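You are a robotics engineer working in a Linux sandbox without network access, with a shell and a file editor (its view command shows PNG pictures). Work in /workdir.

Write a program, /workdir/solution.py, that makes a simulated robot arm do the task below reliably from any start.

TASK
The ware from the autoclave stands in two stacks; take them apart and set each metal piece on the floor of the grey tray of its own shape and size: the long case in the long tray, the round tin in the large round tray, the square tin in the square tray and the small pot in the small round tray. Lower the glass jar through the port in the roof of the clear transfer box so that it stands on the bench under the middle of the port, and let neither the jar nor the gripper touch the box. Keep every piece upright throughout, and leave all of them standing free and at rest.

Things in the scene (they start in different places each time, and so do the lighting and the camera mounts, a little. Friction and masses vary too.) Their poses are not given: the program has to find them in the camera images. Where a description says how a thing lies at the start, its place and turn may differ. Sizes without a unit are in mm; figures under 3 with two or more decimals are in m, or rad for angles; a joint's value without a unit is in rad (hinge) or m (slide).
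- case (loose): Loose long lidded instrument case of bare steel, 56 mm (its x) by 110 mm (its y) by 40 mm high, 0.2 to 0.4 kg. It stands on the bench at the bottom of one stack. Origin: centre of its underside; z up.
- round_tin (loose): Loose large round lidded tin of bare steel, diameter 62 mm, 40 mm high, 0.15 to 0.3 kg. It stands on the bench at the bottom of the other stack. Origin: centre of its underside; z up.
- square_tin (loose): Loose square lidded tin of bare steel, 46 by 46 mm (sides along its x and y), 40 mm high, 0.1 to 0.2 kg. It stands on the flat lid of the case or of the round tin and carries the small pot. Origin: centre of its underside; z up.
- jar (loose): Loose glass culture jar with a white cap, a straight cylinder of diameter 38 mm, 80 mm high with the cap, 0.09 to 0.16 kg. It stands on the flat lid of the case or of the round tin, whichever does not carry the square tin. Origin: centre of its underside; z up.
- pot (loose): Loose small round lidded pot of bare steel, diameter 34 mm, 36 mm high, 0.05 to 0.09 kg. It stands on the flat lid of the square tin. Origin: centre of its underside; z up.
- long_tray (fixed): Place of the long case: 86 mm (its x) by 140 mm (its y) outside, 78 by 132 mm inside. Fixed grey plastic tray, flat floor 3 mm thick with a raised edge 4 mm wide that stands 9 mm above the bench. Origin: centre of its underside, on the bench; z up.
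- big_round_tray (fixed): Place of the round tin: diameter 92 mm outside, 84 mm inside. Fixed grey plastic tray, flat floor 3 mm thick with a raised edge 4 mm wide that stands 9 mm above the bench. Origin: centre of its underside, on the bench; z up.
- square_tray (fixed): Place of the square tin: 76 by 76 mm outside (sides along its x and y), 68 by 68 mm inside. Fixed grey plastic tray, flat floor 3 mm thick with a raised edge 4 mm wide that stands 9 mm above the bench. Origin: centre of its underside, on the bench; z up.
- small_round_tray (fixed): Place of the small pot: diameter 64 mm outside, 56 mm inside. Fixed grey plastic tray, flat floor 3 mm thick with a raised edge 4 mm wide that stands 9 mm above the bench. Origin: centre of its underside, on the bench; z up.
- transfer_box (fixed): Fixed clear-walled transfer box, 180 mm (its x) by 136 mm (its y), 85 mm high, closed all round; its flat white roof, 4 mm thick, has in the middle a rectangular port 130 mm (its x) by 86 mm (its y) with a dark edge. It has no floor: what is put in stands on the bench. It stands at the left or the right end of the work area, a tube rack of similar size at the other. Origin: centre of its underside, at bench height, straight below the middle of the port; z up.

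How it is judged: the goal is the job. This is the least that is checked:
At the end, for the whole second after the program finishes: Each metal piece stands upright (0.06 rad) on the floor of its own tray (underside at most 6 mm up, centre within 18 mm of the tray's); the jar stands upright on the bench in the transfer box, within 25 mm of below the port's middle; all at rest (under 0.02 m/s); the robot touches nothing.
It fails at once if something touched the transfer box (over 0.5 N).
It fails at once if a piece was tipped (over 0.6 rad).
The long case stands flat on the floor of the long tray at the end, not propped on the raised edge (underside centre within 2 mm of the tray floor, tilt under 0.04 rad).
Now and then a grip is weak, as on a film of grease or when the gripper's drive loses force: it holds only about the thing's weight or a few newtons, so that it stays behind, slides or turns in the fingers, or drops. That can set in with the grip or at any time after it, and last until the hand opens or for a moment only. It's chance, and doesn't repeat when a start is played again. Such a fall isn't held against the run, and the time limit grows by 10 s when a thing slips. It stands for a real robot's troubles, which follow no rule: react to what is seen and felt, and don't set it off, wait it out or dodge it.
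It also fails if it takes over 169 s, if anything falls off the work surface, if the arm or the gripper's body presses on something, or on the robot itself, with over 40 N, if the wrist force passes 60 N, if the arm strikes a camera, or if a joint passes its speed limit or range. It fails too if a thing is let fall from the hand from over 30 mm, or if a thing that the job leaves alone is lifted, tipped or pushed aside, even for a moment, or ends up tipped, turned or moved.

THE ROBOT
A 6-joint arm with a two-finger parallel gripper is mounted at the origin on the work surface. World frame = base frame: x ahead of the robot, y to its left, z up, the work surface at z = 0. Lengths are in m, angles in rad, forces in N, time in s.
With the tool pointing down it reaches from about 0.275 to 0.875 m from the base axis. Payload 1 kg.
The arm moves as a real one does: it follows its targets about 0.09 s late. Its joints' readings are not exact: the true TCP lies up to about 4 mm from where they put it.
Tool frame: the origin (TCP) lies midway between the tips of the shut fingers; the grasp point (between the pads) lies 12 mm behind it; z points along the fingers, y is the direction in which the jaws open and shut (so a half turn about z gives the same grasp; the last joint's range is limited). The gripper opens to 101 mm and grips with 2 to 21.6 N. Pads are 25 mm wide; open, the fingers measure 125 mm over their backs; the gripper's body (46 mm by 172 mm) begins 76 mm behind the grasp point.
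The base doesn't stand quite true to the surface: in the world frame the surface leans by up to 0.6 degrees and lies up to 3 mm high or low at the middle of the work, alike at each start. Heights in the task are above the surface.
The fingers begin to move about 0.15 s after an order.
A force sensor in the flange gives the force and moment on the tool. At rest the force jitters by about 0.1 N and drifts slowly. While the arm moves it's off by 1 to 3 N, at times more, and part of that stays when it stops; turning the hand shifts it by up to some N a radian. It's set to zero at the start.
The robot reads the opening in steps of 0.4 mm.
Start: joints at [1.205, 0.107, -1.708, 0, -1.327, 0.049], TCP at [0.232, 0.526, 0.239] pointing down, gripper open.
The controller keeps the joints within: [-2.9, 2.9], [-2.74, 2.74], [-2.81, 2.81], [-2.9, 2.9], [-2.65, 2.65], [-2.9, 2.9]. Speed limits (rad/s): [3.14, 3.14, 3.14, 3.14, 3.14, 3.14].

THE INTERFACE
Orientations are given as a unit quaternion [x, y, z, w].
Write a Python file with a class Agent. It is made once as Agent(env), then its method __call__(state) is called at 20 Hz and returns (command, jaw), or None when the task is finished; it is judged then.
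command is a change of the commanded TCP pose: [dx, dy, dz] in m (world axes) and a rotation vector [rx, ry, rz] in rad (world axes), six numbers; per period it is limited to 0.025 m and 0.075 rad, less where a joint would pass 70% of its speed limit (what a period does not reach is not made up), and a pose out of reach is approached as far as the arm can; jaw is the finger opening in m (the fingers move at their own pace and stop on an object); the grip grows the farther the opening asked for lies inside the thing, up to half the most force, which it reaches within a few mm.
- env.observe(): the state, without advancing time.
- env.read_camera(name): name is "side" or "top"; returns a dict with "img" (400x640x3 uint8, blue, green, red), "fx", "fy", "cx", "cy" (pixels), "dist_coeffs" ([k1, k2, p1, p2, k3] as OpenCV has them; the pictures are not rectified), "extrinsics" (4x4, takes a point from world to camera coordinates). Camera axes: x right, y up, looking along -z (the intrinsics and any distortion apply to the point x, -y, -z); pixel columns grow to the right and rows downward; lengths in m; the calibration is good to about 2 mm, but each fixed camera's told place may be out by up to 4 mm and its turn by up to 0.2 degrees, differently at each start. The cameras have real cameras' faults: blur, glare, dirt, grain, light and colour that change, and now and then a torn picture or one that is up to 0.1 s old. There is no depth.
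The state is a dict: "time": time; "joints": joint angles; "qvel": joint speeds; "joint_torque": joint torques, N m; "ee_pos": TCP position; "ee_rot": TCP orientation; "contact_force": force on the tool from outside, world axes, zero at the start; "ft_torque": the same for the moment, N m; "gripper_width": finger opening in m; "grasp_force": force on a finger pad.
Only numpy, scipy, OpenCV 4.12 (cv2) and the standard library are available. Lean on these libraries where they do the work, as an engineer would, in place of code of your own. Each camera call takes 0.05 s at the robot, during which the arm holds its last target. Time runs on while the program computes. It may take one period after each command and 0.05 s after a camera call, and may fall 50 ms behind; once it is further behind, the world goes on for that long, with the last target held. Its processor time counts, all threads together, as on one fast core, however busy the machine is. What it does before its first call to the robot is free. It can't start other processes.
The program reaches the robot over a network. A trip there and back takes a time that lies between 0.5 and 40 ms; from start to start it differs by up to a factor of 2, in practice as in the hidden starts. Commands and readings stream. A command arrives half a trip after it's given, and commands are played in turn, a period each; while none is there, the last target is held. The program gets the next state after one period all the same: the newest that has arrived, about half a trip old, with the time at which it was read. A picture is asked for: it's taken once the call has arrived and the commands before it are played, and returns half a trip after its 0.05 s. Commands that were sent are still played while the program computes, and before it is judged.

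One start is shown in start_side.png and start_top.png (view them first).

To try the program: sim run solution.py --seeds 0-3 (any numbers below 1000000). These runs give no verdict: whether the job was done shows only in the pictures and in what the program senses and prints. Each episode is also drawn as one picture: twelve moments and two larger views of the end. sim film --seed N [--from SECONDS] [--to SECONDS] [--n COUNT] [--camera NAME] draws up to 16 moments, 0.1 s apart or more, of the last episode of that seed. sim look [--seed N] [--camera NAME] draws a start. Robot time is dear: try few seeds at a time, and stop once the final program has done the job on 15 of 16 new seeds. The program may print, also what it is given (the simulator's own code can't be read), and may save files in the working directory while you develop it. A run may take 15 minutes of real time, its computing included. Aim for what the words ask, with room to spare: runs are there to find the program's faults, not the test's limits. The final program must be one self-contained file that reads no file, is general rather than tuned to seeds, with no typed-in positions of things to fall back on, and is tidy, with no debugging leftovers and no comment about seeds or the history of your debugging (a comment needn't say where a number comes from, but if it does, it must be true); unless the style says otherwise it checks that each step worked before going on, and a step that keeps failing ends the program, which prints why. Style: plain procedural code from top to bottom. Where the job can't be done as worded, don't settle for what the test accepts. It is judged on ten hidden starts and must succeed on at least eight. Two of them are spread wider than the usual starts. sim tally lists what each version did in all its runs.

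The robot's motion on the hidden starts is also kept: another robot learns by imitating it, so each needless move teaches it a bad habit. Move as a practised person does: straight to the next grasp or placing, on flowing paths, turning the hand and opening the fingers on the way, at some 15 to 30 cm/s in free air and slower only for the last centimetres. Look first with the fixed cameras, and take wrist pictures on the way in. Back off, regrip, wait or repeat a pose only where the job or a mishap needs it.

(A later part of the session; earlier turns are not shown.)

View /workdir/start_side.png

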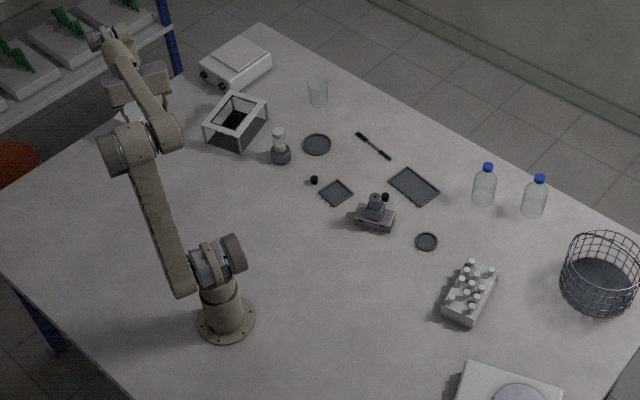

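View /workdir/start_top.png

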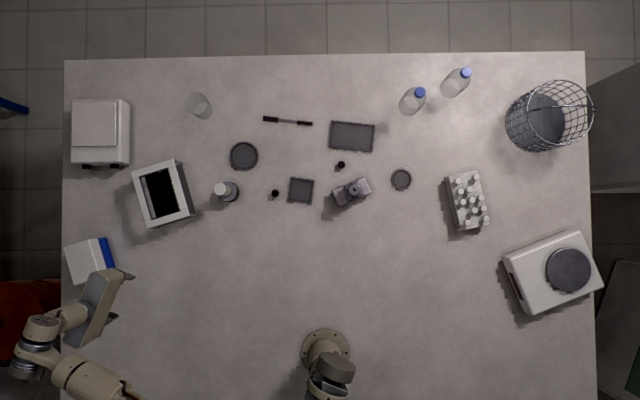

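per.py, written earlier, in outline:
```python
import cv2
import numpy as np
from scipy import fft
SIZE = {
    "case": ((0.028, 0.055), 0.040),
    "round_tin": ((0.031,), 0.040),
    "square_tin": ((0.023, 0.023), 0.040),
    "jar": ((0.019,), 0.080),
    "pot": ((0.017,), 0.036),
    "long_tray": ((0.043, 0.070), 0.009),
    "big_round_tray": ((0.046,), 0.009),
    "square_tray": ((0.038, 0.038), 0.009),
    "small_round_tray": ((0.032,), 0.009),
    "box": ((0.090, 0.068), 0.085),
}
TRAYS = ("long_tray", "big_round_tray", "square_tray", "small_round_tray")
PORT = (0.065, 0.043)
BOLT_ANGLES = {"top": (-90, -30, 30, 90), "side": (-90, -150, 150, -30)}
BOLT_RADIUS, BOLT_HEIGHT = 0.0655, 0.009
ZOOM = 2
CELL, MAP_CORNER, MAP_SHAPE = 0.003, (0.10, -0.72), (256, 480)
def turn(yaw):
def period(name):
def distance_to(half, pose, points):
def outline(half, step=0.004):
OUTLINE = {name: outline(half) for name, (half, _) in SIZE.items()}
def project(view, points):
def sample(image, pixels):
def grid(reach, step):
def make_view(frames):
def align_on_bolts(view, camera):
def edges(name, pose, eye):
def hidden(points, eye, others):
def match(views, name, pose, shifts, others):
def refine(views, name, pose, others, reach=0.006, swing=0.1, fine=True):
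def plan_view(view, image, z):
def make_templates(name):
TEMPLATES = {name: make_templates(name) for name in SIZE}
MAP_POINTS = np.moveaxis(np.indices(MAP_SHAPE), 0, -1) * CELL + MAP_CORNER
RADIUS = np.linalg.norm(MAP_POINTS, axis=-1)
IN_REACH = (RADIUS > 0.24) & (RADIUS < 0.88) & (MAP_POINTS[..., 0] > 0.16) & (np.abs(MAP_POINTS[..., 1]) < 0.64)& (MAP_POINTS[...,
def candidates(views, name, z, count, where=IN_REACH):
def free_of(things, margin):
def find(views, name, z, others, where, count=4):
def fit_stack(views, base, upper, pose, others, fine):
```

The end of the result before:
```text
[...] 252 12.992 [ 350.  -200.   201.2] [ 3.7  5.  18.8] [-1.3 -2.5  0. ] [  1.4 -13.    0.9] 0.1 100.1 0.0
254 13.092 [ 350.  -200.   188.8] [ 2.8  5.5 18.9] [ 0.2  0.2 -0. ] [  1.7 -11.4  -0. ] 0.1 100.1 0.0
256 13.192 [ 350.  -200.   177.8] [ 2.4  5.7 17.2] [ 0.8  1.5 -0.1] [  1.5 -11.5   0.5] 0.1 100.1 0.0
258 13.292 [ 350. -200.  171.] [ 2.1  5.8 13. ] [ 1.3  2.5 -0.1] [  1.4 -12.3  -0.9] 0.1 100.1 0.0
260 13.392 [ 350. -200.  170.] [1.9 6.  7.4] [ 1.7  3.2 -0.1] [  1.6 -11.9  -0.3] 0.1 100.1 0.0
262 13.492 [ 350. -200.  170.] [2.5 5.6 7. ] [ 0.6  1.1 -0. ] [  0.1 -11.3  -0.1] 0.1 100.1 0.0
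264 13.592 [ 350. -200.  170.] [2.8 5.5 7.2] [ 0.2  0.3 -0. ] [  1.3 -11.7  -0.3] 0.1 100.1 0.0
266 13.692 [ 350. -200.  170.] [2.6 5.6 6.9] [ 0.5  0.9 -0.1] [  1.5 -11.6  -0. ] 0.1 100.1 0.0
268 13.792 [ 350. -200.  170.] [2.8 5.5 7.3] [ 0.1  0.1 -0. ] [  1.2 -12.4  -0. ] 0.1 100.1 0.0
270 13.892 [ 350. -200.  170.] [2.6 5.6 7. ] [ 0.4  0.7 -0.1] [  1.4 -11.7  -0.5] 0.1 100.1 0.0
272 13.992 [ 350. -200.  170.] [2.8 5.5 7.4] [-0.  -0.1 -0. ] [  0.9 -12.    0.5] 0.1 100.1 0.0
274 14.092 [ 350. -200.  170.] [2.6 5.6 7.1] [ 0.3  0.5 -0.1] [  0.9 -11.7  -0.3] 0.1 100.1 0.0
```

```bash
cd /workdir; cat > t4.py <<'E'
from per import *
import pickle
L=pickle.load(open('sysid.pkl','rb'))
q=np.array([l[3]['joints'] for l in L]);p=np.array([l[3]['ee_pos'] for l in L]);r=np.hypot(p[:,0],p[:,1])
a=q[:,1];b=a-q[:,2];o=a*0
A=np.r_[np.c_[o+1,o,np.sin(a),np.sin(b),np.cos(b)],np.c_[o,o+1,np.cos(a),np.cos(b),-np.sin(b)]]
c,res,*_=np.linalg.lstsq(A,np.r_[r,p[:,2]],rcond=None);print(c,res,np.abs(np.arctan2(p[:,1],p[:,0])-q[:,0]).max())
d=pickle.load(open('data/c001.pkl','rb'));ims=[]
for n in('top','side'):
    v=make_view(d[n][:3]);im=np.clip(v['col'],0,255).astype(np.uint8);e=np.array([np.cos(1.205),np.sin(1.205),0]);z=np.array([0,0,1])
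    for d1,col in((.25,(0,0,255)),(.3,(0,255,0)),(.35,(255,0,0))):
        s=z*d1;el=s+c[2]*(e*np.sin(a[0])+z*np.cos(a[0]));w=el+c[3]*(e*np.sin(b[0])+z*np.cos(b[0]))
        cv2.polylines(im,[project(v,np.array([0*z,s,el,w,p[0]])).astype(np.int32)],False,col,1)
    ims.append(im[:,:800])
cv2.imwrite('z1.png',np.hstack(ims))
E
python3 t4.py
```

View /workdir/z1.png

View /workdir/pics/film_25_0.png

```text
[ 0.00130513 -0.03384201  0.40794353  0.54677597  0.00149503] [0.00019046] 0.07014561410190556
```

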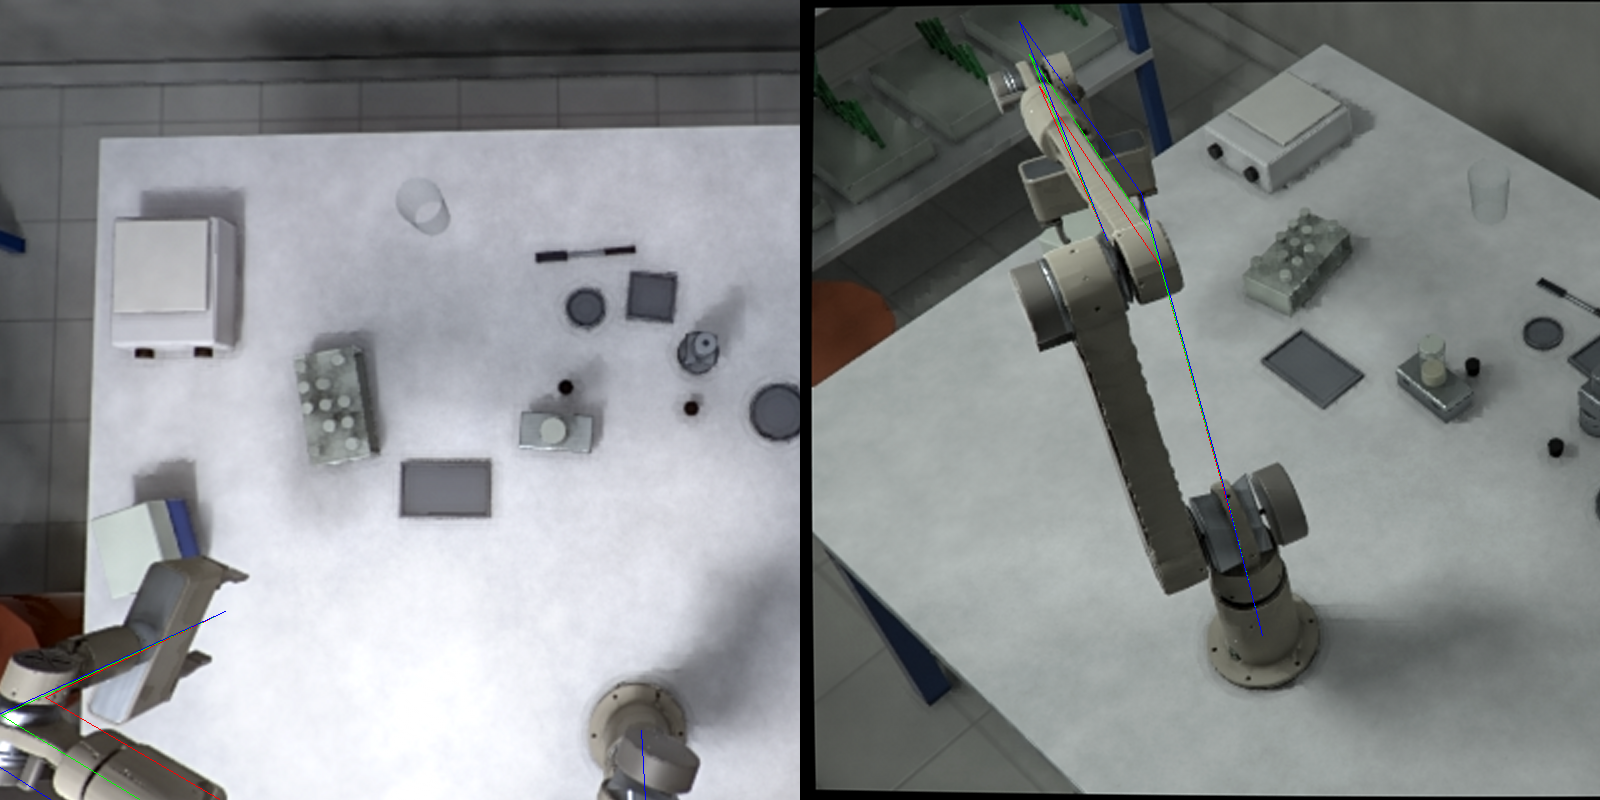

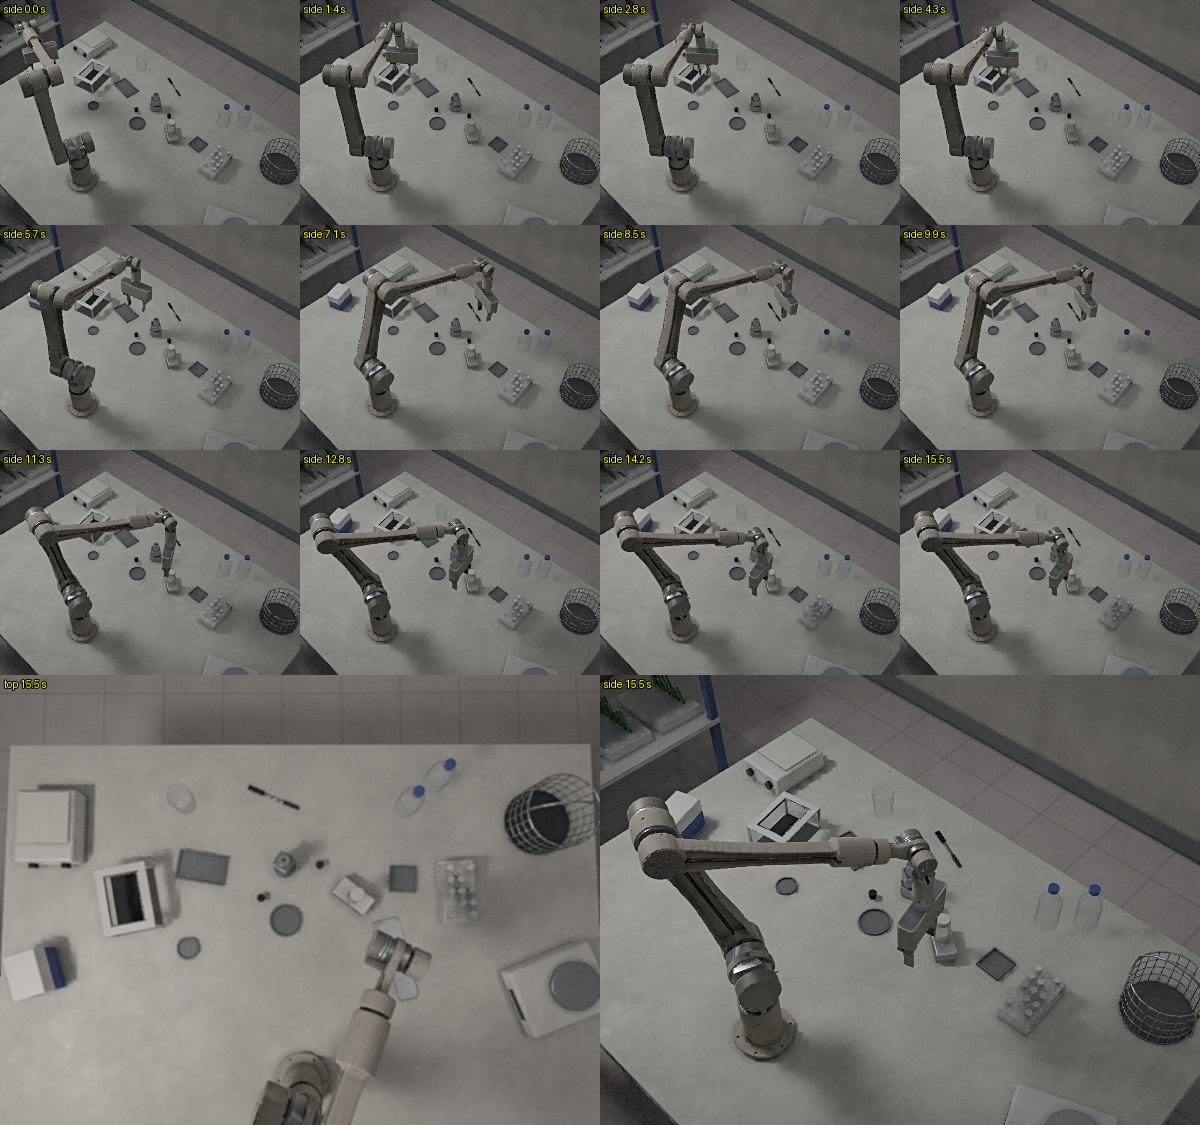

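```bash
cd /workdir; cat > touch.py <<'E'
import numpy as np
def prog(env):
    st=yield
    p=np.array([.2316,.5261,.2383]);jaw=0.
    def go(t,v=.3):
        nonlocal p,st
        d=np.array(t)-p;n=int(np.linalg.norm(d)*1.5/v*20)+4;u=np.arange(n+1)/n;s=u*u*(3-2*u)
        for k in range(n):
            st=yield np.r_[d*(s[k+1]-s[k]),0,0,0],jaw
        p=np.array(t,float)
    for x,y in [(.70,.22),(.70,-.17),(.30,-.3),(.30,.12)]:
        yield from go([x,y,.17],.45);yield from go([x,y,.012])
        f=[]
        for k in range(70):
            st=yield np.r_[0,0,-.0005,0,0,0],jaw;p[2]-=.0005
            f.append((st['ee_pos'][2]*1e3,st['contact_force'][2],p[2]*1e3))
            if k>8 and f[-1][1]-np.median([a[1] for a in f[:-3]])>3:break
        for k in range(6):
            st=yield np.zeros(6),jaw
            f.append((st['ee_pos'][2]*1e3,st['contact_force'][2],p[2]*1e3))
        print(x,y,' '.join('(%.1f %.1f %.1f)'%a for a in f[-11:]))
        yield from go([x,y,.17],.45)
class Agent:
    def __init__(s,env): s.g=prog(env);next(s.g)
    def __call__(s,st):
        try: return s.g.send(st)
        except StopIteration: return None
E
sim run touch.py --seeds 0-1
```

```text
seed 0: ran (22.06 s)
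  peaks (forces smoothed over 0.04 s; joint_speed as a share of its limit): {'wrist_N': 11.39, 'joint_speed': 0.4}
  printed:
    0.7 0.22 (2.7 0.4 1.5) (2.4 0.9 1.0) (2.4 0.1 0.5) (2.3 1.6 -0.0) (2.3 3.7 -0.5) (2.3 2.7 -0.5) (2.3 3.2 -0.5) (2.3 4.6 -0.5) (2.3 5.1 -0.5) (2.3 5.0 -0.5) (2.3 5.5 -0.5)
    0.7 -0.17 (0.7 0.1 -0.5) (0.7 1.1 -1.0) (0.5 2.9 -1.5) (0.5 1.4 -2.0) (0.5 4.0 -2.5) (0.5 3.3 -2.5) (0.5 5.1 -2.5) (0.5 5.9 -2.5) (0.5 6.3 -2.5) (0.5 6.4 -2.5) (0.5 6.6 -2.5)
    0.3 -0.3 (-2.3 0.3 -3.5) (-2.9 0.3 -4.0) (-3.3 0.4 -4.5) (-3.4 0.8 -5.0) (-3.4 4.6 -5.5) (-3.4 6.6 -5.5) (-3.4 6.8 -5.5) (-3.4 6.8 -5.5) (-3.4 7.3 -5.5) (-3.4 7.0 -5.5) (-3.4 7.5 -5.5)
    0.3 0.12 (-0.8 0.0 -2.0) (-1.3 0.4 -2.5) (-1.5 0.8 -3.0) (-1.6 2.6 -3.5) (-1.6 7.3 -4.0) (-1.7 10.6 -4.0) (-1.7 11.5 -4.0) (-1.7 11.3 -4.0) (-1.7 11.6 -4.0) (-1.7 11.3 -4.0) (-1.7 11.4 -4.0)
seed 1: ran (21.82 s)
  peaks (forces smoothed over 0.04 s; joint_speed as a share of its limit): {'wrist_N': 11.37, 'joint_speed': 0.4}
  printed:
    0.7 0.22 (4.4 -0.0 3.0) (3.8 -0.4 2.5) (3.3 0.1 2.0) (2.7 0.1 1.5) (2.3 2.7 1.0) (2.4 0.3 1.0) (2.4 0.4 1.0) (2.3 0.7 1.0) (2.3 2.3 1.0) (2.3 1.5 1.0) (2.3 0.8 1.0)
    0.7 -0.17 (1.7 0.2 0.5) (1.2 0.2 -0.0) (0.7 0.3 -0.5) (0.6 1.0 -1.0) (0.5 3.3 -1.5) (0.5 2.8 -1.5) (0.5 1.8 -1.5) (0.5 3.8 -1.5) (0.5 2.6 -1.5) (0.5 3.8 -1.5) (0.5 4.5 -1.5)
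    0.3 -0.3 (-2.3 0.4 -3.5) (-2.8 0.5 -4.0) (-3.3 0.3 -4.5) (-3.3 1.7 -5.0) (-3.4 5.3 -5.5) (-3.4 4.8 -5.5) (-3.4 7.0 -5.5) (-3.4 7.4 -5.5) (-3.4 7.3 -5.5) (-3.4 8.2 -5.5) (-3.4 7.9 -5.5)
    0.3 0.12 (-0.8 0.5 -2.0) (-1.3 -0.2 -2.5) (-1.6 2.1 -3.0) (-1.6 2.1 -3.5) (-1.7 7.0 -4.0) (-1.7 8.5 -4.0) (-1.7 10.1 -4.0) (-1.7 10.5 -4.0) (-1.7 11.0 -4.0) (-1.7 11.2 -4.0) (-1.7 11.1 -4.0)
seed 0 drawn, picture: /workdir/pics/film_27_0.png
seed 1 drawn, picture: /workdir/pics/film_27_1.png
2 run
```

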